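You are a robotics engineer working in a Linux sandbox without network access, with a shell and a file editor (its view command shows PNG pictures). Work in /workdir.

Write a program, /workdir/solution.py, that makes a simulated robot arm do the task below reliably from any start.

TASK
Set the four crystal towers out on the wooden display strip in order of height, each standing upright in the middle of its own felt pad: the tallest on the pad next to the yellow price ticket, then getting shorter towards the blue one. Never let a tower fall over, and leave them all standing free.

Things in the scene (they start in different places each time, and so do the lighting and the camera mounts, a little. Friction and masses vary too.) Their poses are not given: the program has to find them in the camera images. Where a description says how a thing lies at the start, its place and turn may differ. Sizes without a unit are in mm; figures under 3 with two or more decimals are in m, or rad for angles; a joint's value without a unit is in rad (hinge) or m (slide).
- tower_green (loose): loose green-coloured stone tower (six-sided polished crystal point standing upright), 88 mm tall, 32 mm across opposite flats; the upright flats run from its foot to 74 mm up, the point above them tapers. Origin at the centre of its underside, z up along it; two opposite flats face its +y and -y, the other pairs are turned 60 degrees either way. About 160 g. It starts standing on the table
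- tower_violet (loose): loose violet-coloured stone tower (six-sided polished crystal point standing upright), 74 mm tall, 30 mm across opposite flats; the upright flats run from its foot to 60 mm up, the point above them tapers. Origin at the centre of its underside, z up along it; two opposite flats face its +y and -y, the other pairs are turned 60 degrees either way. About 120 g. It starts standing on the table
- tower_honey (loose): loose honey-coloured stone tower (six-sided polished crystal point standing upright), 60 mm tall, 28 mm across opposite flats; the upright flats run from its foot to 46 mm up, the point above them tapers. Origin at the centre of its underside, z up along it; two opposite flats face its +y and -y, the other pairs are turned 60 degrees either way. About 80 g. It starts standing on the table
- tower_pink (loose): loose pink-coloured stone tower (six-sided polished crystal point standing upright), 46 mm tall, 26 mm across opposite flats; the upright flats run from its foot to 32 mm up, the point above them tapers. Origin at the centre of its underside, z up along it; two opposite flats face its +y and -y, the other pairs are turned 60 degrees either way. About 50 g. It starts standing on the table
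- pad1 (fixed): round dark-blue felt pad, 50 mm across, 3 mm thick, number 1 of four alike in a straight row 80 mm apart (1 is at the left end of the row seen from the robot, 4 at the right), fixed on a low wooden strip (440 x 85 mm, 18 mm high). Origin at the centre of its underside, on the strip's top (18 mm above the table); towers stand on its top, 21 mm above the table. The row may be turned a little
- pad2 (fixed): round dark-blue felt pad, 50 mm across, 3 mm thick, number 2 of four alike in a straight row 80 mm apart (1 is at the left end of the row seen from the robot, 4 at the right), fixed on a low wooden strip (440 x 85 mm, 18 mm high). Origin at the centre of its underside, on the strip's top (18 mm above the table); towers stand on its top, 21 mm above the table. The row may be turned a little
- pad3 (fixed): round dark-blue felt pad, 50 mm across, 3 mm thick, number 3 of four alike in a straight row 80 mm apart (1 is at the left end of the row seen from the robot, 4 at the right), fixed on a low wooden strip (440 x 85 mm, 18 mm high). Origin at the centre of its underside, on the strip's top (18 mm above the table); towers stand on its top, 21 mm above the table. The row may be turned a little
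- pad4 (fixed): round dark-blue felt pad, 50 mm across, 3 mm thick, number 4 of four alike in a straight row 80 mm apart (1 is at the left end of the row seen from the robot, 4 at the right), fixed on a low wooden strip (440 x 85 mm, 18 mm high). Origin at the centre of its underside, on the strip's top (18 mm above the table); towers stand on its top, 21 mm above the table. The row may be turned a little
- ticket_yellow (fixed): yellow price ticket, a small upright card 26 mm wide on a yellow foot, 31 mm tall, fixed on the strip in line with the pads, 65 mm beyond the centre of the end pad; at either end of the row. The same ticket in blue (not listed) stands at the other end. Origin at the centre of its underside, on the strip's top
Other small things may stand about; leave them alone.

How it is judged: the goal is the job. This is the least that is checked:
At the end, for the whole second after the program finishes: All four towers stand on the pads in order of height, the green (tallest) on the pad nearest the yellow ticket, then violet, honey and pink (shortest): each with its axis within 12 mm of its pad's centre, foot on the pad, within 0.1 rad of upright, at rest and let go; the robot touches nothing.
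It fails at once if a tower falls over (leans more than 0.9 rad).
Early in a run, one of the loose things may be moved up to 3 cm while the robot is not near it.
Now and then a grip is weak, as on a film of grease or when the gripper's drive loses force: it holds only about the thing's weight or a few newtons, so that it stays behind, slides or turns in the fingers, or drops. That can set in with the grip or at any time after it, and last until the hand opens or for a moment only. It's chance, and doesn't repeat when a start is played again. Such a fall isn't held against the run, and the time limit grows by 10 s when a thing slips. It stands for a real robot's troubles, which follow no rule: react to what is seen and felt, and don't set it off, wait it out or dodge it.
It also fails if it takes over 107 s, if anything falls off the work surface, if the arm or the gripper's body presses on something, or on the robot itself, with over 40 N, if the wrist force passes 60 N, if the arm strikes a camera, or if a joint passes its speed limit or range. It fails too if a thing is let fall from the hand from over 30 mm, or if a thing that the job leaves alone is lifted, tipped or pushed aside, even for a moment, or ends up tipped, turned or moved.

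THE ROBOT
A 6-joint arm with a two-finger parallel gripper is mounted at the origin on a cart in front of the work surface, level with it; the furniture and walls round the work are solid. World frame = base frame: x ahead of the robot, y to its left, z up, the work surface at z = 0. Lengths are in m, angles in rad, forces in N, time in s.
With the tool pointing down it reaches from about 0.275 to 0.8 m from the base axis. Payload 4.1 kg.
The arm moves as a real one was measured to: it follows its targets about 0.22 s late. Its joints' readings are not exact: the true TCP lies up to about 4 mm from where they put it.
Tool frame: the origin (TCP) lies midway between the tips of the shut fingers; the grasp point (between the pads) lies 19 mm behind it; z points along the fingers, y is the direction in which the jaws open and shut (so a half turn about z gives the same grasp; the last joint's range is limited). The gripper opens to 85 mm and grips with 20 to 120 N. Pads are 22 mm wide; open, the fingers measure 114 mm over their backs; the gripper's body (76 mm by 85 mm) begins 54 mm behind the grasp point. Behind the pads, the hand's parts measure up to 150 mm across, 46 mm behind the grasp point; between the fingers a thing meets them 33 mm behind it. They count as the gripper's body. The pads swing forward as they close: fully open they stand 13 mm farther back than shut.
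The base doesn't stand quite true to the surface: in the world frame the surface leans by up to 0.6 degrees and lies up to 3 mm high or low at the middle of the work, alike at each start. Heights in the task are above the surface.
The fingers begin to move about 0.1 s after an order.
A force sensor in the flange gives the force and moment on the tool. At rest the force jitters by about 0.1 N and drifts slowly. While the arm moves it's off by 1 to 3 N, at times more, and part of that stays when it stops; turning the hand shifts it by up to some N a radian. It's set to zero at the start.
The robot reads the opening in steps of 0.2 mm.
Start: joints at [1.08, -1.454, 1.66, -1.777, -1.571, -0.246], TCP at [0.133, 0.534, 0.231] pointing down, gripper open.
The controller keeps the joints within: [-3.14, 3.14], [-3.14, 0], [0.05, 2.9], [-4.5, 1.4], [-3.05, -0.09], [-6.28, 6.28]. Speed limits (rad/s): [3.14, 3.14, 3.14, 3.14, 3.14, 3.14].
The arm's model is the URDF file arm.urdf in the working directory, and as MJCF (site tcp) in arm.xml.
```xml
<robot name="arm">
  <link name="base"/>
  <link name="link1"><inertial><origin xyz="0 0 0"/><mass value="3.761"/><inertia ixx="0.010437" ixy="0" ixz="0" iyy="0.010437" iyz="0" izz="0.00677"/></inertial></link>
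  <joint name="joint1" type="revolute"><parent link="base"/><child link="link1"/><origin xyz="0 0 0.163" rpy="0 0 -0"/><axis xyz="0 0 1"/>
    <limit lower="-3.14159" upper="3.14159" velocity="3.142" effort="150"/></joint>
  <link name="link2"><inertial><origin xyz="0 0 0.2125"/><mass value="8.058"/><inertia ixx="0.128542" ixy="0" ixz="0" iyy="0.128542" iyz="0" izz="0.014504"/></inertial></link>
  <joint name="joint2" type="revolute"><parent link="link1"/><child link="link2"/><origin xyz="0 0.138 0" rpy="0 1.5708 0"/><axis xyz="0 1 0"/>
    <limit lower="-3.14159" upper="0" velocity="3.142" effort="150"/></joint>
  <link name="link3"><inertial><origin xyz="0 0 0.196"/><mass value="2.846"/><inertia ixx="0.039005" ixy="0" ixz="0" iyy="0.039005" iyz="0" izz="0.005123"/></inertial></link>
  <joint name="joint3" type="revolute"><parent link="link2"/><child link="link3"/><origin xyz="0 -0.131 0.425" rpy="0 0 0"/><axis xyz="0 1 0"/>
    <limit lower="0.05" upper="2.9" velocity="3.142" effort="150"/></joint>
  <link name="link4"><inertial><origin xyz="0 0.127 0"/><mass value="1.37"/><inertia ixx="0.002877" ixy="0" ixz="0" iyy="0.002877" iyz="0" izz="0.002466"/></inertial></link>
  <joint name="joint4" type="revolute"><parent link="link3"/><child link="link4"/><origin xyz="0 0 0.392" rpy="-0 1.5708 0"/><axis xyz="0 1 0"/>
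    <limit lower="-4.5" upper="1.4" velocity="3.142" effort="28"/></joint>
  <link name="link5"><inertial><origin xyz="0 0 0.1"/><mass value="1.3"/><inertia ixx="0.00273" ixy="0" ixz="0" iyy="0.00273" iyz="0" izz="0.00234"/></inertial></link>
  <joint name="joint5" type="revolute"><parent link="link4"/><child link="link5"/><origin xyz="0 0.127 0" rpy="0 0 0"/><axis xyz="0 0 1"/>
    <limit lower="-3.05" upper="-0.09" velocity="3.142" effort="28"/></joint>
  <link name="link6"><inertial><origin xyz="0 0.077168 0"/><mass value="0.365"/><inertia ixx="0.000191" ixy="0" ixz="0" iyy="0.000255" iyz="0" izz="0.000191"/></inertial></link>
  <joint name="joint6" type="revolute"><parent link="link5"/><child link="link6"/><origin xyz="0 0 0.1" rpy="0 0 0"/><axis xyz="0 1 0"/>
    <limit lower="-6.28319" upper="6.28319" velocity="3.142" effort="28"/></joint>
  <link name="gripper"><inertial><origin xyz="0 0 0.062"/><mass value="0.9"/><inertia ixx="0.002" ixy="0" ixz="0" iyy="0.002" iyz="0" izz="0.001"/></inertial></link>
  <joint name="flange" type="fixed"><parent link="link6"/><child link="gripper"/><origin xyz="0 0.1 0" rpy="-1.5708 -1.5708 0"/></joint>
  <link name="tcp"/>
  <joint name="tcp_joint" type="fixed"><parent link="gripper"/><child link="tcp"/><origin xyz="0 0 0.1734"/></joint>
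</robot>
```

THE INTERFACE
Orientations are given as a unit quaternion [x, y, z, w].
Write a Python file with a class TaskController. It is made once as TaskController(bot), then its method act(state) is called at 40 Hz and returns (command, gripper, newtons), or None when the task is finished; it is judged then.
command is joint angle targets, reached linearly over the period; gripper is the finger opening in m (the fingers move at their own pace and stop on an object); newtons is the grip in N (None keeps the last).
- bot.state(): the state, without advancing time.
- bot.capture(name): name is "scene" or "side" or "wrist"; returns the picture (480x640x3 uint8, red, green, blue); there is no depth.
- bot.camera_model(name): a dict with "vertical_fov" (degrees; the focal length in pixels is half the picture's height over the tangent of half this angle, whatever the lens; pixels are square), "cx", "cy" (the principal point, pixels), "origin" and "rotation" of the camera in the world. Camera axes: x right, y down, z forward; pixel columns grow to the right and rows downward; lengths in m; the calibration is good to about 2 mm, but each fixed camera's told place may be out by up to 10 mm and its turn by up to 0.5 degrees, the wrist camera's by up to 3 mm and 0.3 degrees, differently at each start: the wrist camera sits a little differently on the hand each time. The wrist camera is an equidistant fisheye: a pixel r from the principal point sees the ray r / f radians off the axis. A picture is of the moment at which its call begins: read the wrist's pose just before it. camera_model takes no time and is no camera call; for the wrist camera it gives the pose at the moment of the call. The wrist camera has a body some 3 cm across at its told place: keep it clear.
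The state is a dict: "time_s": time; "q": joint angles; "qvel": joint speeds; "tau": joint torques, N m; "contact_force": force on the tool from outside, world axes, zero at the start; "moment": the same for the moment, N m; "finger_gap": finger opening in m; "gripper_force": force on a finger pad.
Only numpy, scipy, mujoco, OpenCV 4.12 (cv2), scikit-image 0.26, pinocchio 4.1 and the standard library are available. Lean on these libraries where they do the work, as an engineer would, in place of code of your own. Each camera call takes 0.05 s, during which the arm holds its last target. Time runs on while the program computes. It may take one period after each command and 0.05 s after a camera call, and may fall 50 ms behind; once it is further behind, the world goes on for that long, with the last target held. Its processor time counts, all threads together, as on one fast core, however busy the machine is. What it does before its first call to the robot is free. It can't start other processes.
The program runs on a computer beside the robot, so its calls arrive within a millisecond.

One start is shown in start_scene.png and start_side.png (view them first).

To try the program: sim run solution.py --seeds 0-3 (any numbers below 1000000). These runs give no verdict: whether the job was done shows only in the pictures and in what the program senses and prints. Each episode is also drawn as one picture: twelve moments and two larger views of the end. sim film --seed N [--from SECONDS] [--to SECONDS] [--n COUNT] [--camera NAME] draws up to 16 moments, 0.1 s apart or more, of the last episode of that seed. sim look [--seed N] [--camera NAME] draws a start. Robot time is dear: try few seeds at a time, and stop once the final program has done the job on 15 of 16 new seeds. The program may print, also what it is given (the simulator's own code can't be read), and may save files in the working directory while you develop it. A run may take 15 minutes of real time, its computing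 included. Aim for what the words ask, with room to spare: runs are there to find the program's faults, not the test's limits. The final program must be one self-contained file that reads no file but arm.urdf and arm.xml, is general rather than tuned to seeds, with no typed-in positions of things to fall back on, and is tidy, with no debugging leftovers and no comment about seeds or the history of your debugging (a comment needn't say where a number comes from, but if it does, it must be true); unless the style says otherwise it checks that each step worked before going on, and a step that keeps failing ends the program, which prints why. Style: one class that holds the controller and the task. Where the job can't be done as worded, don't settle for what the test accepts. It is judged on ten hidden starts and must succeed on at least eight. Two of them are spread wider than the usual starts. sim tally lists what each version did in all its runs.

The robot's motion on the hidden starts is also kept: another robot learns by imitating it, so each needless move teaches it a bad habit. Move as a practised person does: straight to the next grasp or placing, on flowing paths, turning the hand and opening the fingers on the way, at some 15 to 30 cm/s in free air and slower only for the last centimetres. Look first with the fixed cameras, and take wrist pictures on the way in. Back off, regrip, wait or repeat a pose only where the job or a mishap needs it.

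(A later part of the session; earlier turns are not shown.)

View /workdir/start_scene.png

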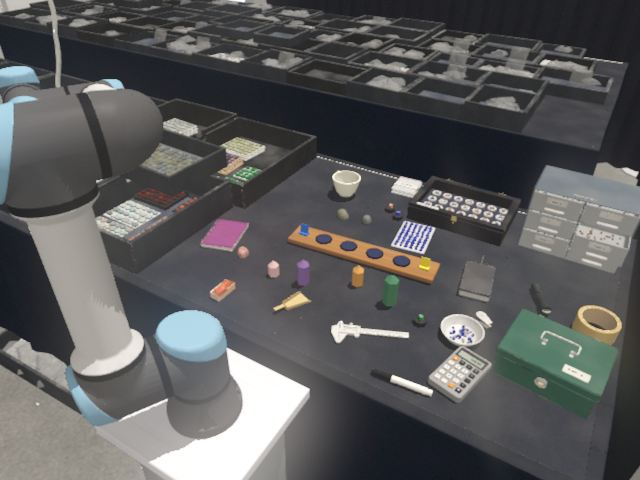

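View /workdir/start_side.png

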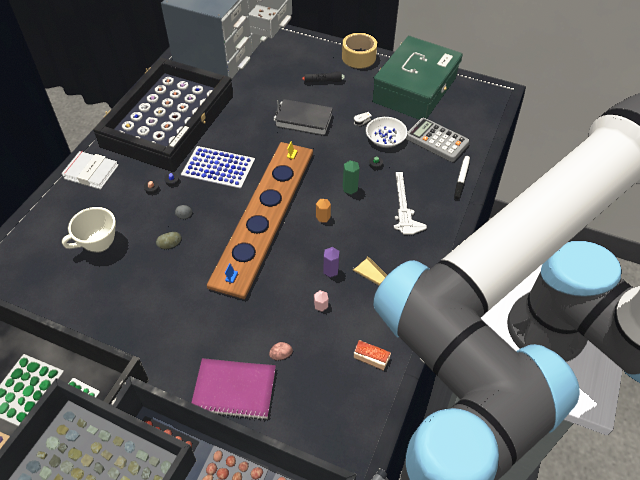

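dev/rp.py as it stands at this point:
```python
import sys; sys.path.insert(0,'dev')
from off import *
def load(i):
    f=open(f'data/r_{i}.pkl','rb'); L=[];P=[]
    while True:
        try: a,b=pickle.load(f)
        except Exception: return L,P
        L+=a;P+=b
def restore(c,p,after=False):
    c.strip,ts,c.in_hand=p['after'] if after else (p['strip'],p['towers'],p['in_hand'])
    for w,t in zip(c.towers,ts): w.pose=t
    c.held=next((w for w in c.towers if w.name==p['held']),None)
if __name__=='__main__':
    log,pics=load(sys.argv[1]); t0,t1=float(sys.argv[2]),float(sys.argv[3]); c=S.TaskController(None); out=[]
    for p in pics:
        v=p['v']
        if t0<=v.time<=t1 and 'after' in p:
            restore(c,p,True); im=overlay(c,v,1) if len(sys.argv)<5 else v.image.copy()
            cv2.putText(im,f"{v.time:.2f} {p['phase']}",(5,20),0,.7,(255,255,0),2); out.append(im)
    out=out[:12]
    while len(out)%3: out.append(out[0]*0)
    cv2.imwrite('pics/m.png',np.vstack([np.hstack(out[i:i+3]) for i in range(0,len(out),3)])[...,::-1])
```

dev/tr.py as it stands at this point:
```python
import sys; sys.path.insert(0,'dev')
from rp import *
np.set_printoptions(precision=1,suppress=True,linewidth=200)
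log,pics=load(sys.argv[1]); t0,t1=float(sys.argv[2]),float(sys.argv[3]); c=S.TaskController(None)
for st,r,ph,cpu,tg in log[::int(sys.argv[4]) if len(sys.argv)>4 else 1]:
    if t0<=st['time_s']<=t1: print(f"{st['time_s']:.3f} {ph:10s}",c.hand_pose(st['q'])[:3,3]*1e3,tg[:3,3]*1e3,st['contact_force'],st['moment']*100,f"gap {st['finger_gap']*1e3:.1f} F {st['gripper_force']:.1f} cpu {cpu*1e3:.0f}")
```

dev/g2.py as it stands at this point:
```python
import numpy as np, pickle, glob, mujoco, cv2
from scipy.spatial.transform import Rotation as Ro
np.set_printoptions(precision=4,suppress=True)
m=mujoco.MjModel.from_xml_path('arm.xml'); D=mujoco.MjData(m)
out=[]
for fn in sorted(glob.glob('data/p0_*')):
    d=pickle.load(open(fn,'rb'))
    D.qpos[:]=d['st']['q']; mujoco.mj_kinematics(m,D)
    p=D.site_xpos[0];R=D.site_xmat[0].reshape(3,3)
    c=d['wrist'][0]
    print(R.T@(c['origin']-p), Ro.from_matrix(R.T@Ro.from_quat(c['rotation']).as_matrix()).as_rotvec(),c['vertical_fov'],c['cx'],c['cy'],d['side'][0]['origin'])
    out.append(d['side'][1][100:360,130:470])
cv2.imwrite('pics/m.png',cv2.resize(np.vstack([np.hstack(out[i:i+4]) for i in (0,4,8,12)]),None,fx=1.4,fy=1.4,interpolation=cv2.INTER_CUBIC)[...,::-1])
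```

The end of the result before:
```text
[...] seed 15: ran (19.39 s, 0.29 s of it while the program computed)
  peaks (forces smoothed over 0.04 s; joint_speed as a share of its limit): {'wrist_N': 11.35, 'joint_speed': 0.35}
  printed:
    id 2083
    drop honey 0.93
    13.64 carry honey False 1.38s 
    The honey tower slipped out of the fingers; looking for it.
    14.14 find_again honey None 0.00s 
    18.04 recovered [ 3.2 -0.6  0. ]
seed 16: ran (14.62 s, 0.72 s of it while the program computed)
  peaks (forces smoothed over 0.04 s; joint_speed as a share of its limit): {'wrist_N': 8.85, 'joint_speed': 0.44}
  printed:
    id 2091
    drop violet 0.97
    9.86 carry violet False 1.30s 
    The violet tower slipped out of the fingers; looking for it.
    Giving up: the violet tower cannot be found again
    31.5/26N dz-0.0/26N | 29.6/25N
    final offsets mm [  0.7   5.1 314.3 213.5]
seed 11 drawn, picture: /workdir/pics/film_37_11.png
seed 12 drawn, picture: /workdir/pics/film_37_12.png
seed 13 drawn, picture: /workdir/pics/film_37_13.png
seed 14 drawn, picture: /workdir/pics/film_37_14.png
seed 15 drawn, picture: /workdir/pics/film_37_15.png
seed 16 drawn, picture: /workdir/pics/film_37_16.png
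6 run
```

```bash
cd /workdir; cat > dev/ms.py <<'E'
import sys; sys.path.insert(0,'dev')
from rp import *
c=S.TaskController(None); out=[]
for a in sys.argv[1:]:
    i,t0,t1,*cam=a.split(':'); log,pics=load(i)
    for p in pics:
        v=p['v']
        if float(t0)<v.time<float(t1) and (not cam or v.name==cam[0]):
            restore(c,p,True); im=overlay(c,v,1); cv2.putText(im,f"{i} {v.time:.2f} {p['phase']}",(5,20),0,.7,(255,255,0),2); out.append(im)
out=out[:20]
while len(out)%4: out.append(out[0]*0)
cv2.imwrite('pics/m.png',cv2.resize(np.vstack([np.hstack(out[i:i+4]) for i in range(0,len(out),4)]),None,fx=.78,fy=.78,interpolation=cv2.INTER_AREA)[...,::-1])
E
python3 dev/ms.py 2049:5.4:9:wrist 2049:5.4:6.3:side 2091:10:12.5:wrist 2091:10:11:side 2052:18.5:21.7:wrist 2052:18.5:19:side 2048:13.3:16.2:wrist; python3 dev/tr.py 2052 20.2 21.6 3
```

View /workdir/pics/m.png

```text
20.217 reach      [ 476.3 -247.1   51.6] [ 473.7 -249.3   41. ] [0.9 0.2 1.1] [-33.2  66.7  -2.5] gap 44.3 F 0.0 cpu 0
20.292 reach      [ 474.9 -248.5   46.1] [ 473.6 -249.4   31.6] [ 0.3  0.5 -0.8] [-41.3  79.6  -1.8] gap 44.3 F 0.0 cpu 0
20.367 reach      [ 473.9 -249.4   38.2] [ 473.6 -249.4   24.2] [-0.3  0.6 -0.4] [-41.4  84.4  -1.3] gap 44.3 F 0.0 cpu 0
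20.442 reach      [ 473.7 -249.6   30.2] [ 473.5 -249.4   17.7] [ 0.1  0.6 -0.5] [-39.3  84.9  -2. ] gap 44.3 F 0.0 cpu 1
20.567 withdraw   [ 475.5 -250.    22.5] [ 475.  -249.9   24.2] [ 5.  10.5 40.1] [ 319.8 -554.6  112.3] gap 44.3 F 14.4 cpu 0
20.642 withdraw   [ 476.4 -250.2   21.2] [ 475.  -249.9   27.6] [ 5.  11.  41.9] [ 335.7 -584.8  120.8] gap 44.3 F 15.2 cpu 0
20.717 withdraw   [ 476.  -249.8   22.9] [ 475.  -249.9   35.5] [19.5  3.   0.9] [  19.6 -369.   -33.7] gap 44.3 F 8.1 cpu 0
21.300 reach      [ 475.  -250.    51.9] [ 475.2 -249.5   24.8] [ 0.3  0.8 -0.5] [-38.1  81.1  -1. ] gap 44.3 F 0.0 cpu 0
21.375 reach      [ 475.3 -250.2   50.1] [ 474.7 -249.4   22. ] [-0.   0.6  2.4] [-31.2  63.2  -2.7] gap 44.3 F 0.0 cpu 0
21.450 reach      [ 475.2 -250.2   40.8] [ 474.  -249.3   17.8] [ 0.7  0.8 -0.1] [-38.3  80.4  -0.8] gap 44.3 F 0.0 cpu 0
21.525 reach      [ 474.6 -249.9   30.5] [ 473.5 -249.3   14.8] [ 0.7 -0.  -0.6] [-38.6  84.7  -1.6] gap 44.3 F 0.0 cpu 0
21.600 withdraw   [ 475.  -249.8   23.7] [ 474.4 -249.7   25.7] [ 4.3  8.1 29.4] [ 221.7 -402.4   77. ] gap 44.3 F 10.8 cpu 0
```

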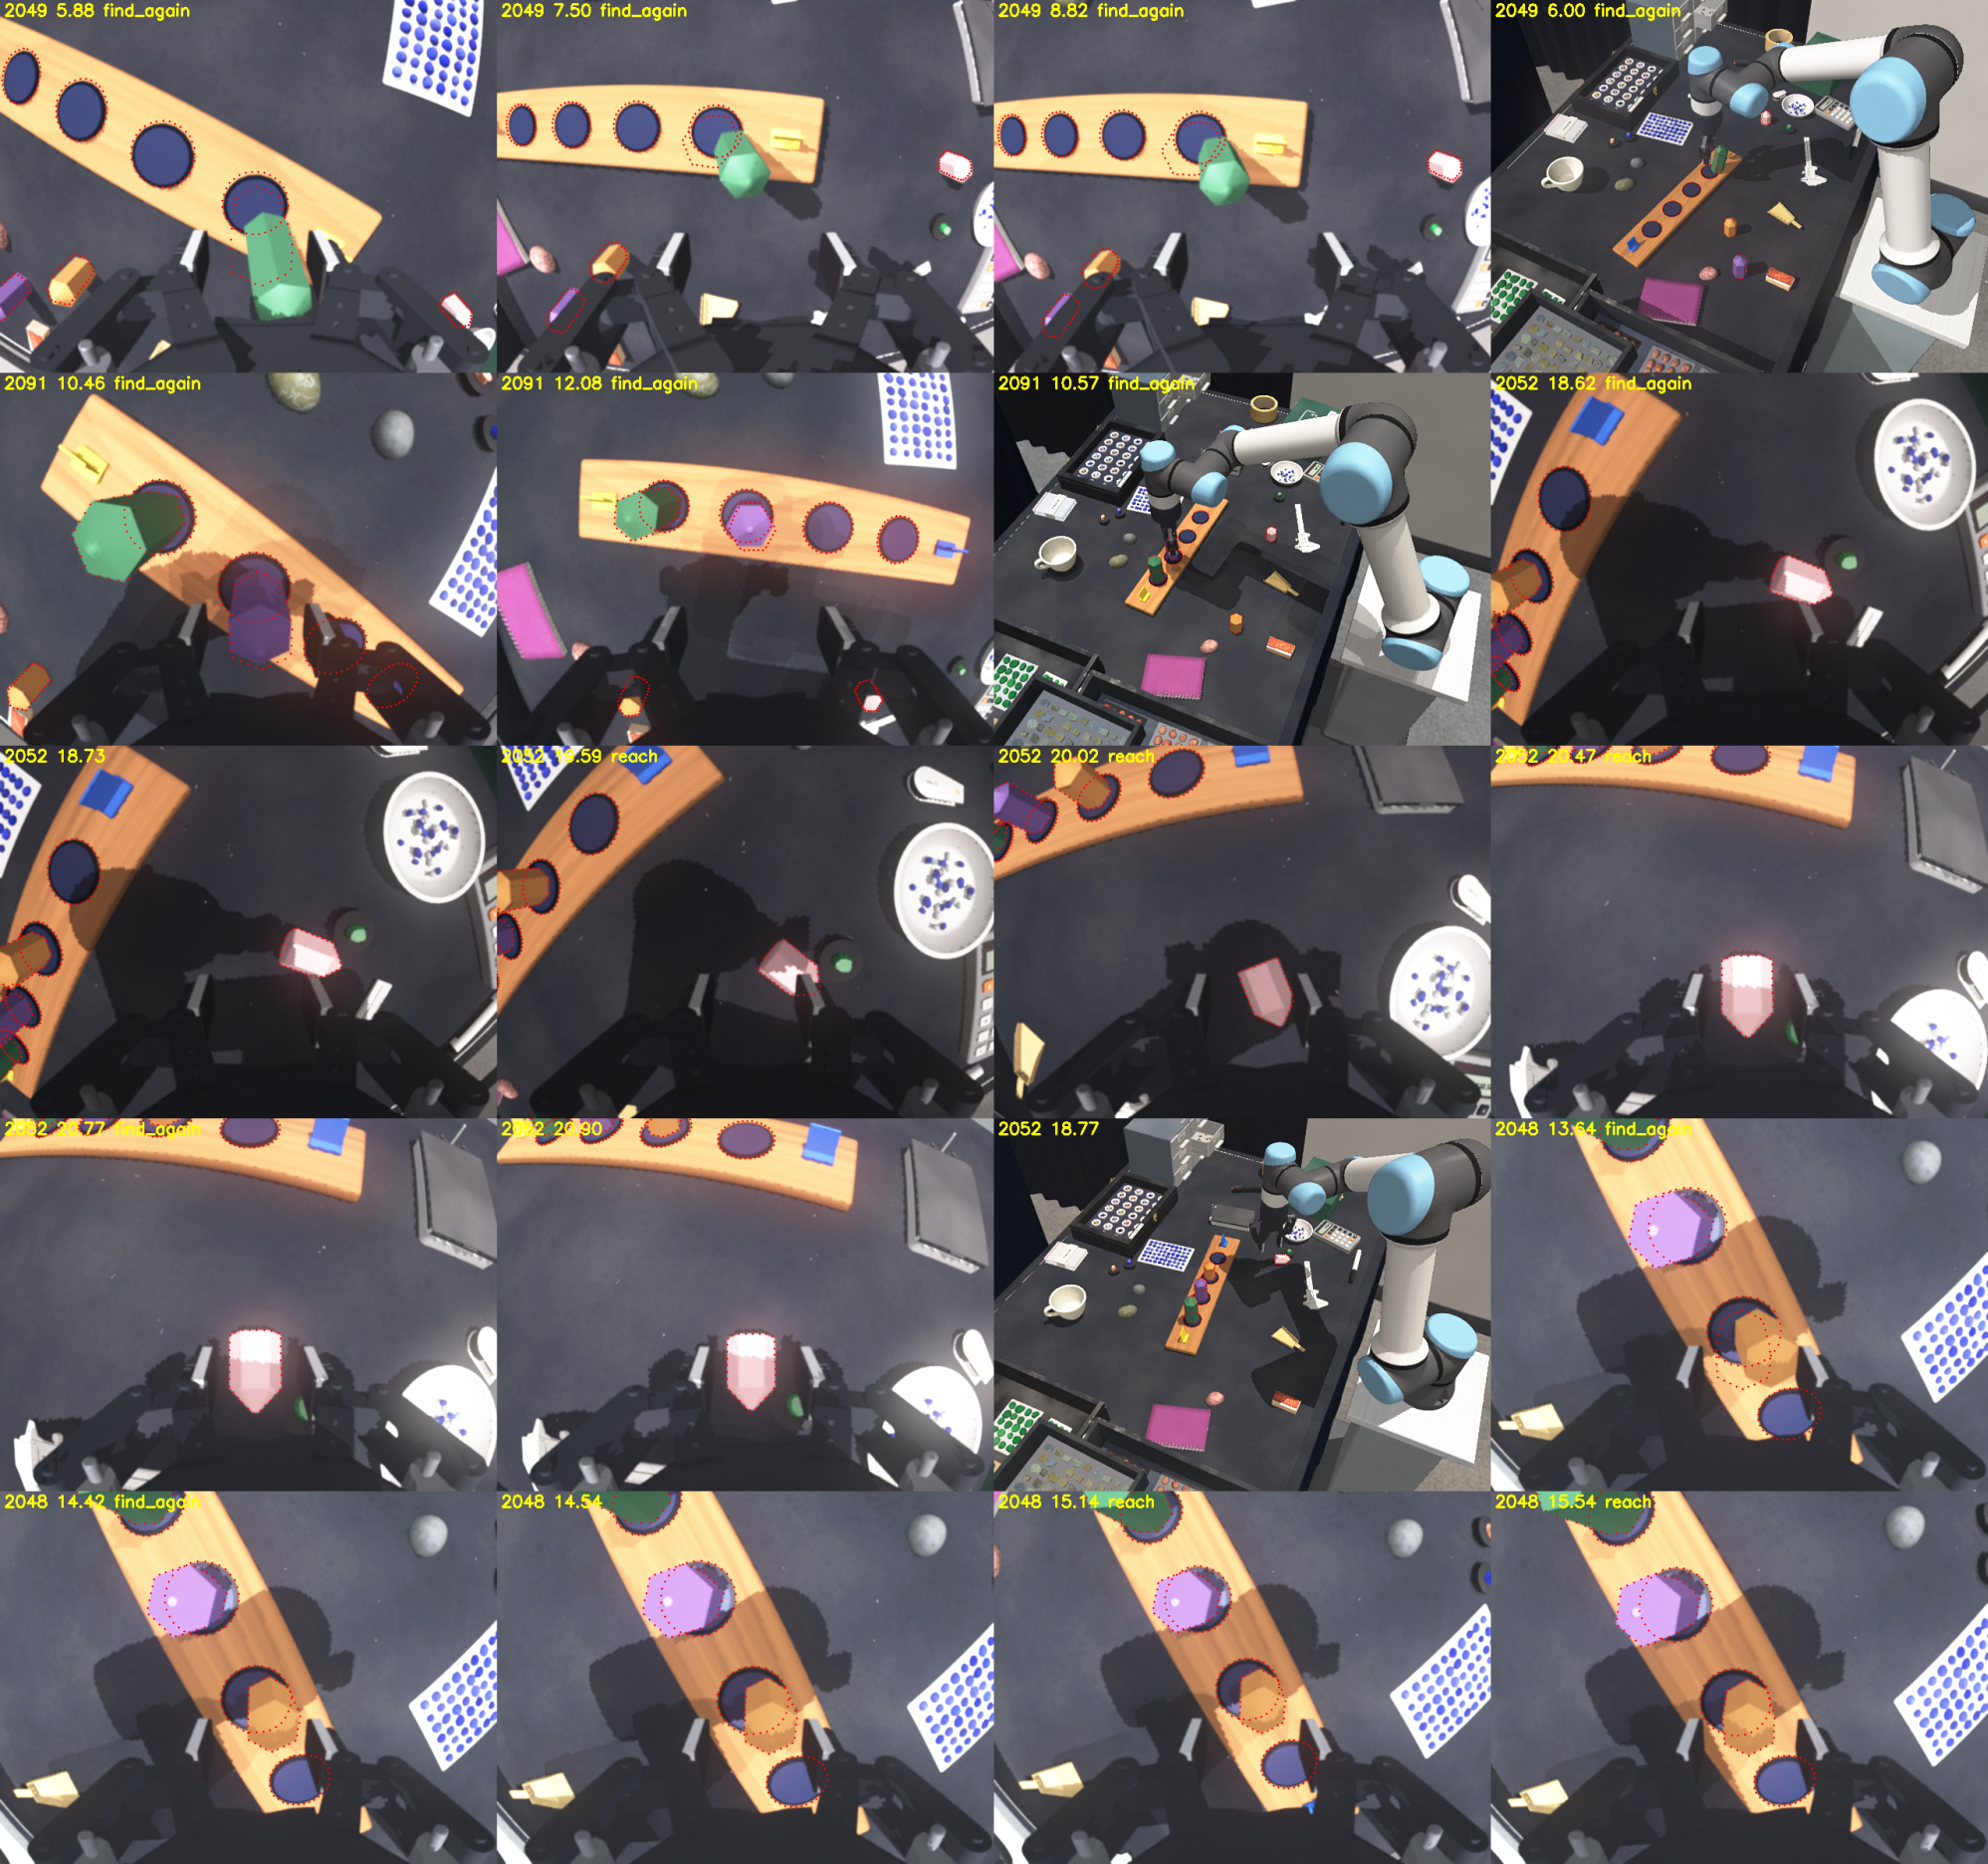

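```bash
cd /workdir; python3 - <<'E'
import sys; sys.path.insert(0,'/workdir/dev')
from rp import *
c=S.TaskController(None); np.set_printoptions(precision=3,suppress=True)
log,pics=load(2048)
F=np.array([l[0]['contact_force'] for l in log]); i=np.linalg.norm(F,axis=1).argmax(); print(log[i][0]['time_s'],log[i][2],F[i])
log,pics=load(2091); out=[]
for p in pics:
    v=p['v']
    if 10<v.time<12.5 and v.name=='wrist':
        restore(c,p); w=c.towers[1]; f=c.search(v,w); print(f.quality,f.visible,f.merit,f.pose[:3,3],f.pose[2,2],c.pad_centre(w))
        w.pose=f.pose; u=c.project(v,c.apply(w.pose,.03*S.UP)).astype(int)
        out.append(overlay(c,v,4)[(u[1]-80)*4:(u[1]+80)*4,(u[0]-80)*4:(u[0]+80)*4])
        out.append(cv2.resize(np.dstack([c.colour(v.image,'violet')*255]*3).astype('u1'),None,fx=4,fy=4)[(u[1]-80)*4:(u[1]+80)*4,(u[0]-80)*4:(u[0]+80)*4])
        print(v.image[u[1]-60:u[1]+50:6,u[0]].tolist())
cv2.imwrite('pics/m.png',np.vstack([np.hstack(out[:2]),np.hstack(out[2:4])])[...,::-1])
E
python3 dev/tr.py 2048 12.5 13.3 2
```

View /workdir/pics/m.png

```text
13.3417  [ 4.453 -0.359 31.21 ]
0.7404160636884558 1.0 0.6438141044796243 [0.655 0.049 0.026] 0.9999999999999999 [0.655 0.051 0.026]
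[[104, 82, 112], [106, 71, 101], [101, 66, 96], [97, 63, 94], [91, 61, 92], [89, 60, 92], [85, 58, 91], [83, 57, 91], [80, 57, 91], [83, 60, 97], [97, 70, 117], [96, 69, 117], [96, 69, 117], [95, 69, 117], [96, 70, 117], [95, 68, 116], [95, 69, 117], [94, 69, 116], [94, 68, 115]]
0.7367981077666637 1.0 0.6444262047649214 [0.656 0.048 0.026] 0.9999999999999999 [0.655 0.051 0.026]
[[253, 209, 144], [252, 204, 141], [252, 203, 140], [253, 211, 145], [107, 80, 94], [121, 100, 135], [121, 77, 113], [181, 128, 204], [203, 148, 229], [201, 147, 229], [200, 147, 229], [199, 146, 229], [219, 168, 241], [147, 103, 164], [152, 107, 173], [153, 109, 175], [239, 171, 119], [243, 177, 121], [222, 149, 103]]
12.542 carry      [548.6  97.9  97.9] [569.6  64.6  99.2] [0.1 1.1 0.2] [-0.   1.1 -1.1] gap 27.5 F 24.8 cpu 0
12.592 carry      [556.3  86.5  98.8] [577.4  53.   99.2] [ 0.4  1.3 -1. ] [-1.6  0.7 -0.1] gap 27.5 F 24.7 cpu 0
12.642 carry      [564.1  74.9  99.1] [585.3  41.4  98.8] [ 0.6  1.3 -0.8] [-1.7  0.7 -0.5] gap 27.5 F 24.7 cpu 0
12.692 carry      [571.9  63.3  99.3] [596.9  24.3  95.5] [ 0.3  1.2 -0.3] [-2.4  0.4 -1.4] gap 27.5 F 24.7 cpu 0
12.792 carry      [588.   39.8  98.1] [607.4   8.6  88.2] [ 0.8  1.2 -0.5] [-9.5 -5.5 -1.1] gap 27.5 F 24.8 cpu 0
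12.842 carry      [595.6  28.5  96.1] [612.6   0.7  81.4] [1.1 2.1 0.6] [-2.9  0.8 -1.5] gap 27.5 F 24.7 cpu 0
12.892 carry      [602.6  18.   92.5] [615.9  -4.2  74. ] [1.1 0.8 0.4] [-12.   -6.1  -3.1] gap 27.5 F 24.8 cpu 0
12.942 carry      [608.7   8.7  87. ] [617.   -6.   67.6] [1.7 0.7 1.4] [-16.5  -9.8  -0.4] gap 15.0 F 0.0 cpu 0
12.992 carry      [613.    1.7  80.2] [617.2  -6.3  63.9] [1.6 0.3 0.7] [-20.1 -12.4  -1.7] gap 15.0 F 0.0 cpu 1
13.042 carry      [615.5  -2.7  73.4] [617.2  -6.3  62.3] [ 1.  -0.5  0. ] [-18.2  -6.1  -1.3] gap 15.0 F 0.0 cpu 0
13.092 release    [616.4  -4.7  68. ] [617.2  -6.3  62. ] [-0.   0.6  8.8] [-15.4 -29.1   1.3] gap 15.0 F 0.0 cpu 1
13.192 release    [619.2  -6.6  65.8] [617.2  -6.3  62. ] [ 3.7 -0.6 30. ] [ -62.5 -156.3   -0.3] gap 15.0 F 0.0 cpu 0
13.242            [619.6  -6.9  65.6] [617.2  -6.3  62. ] [ 4.4 -0.7 30.3] [ -65.9 -166.    -0.4] gap 44.9 F 15.4 cpu 0
13.292            [619.7  -7.   65.6] [617.2  -6.3  62. ] [ 4.3 -0.5 30.9] [ -66.5 -171.2    0.6] gap 44.9 F 15.5 cpu 0
```

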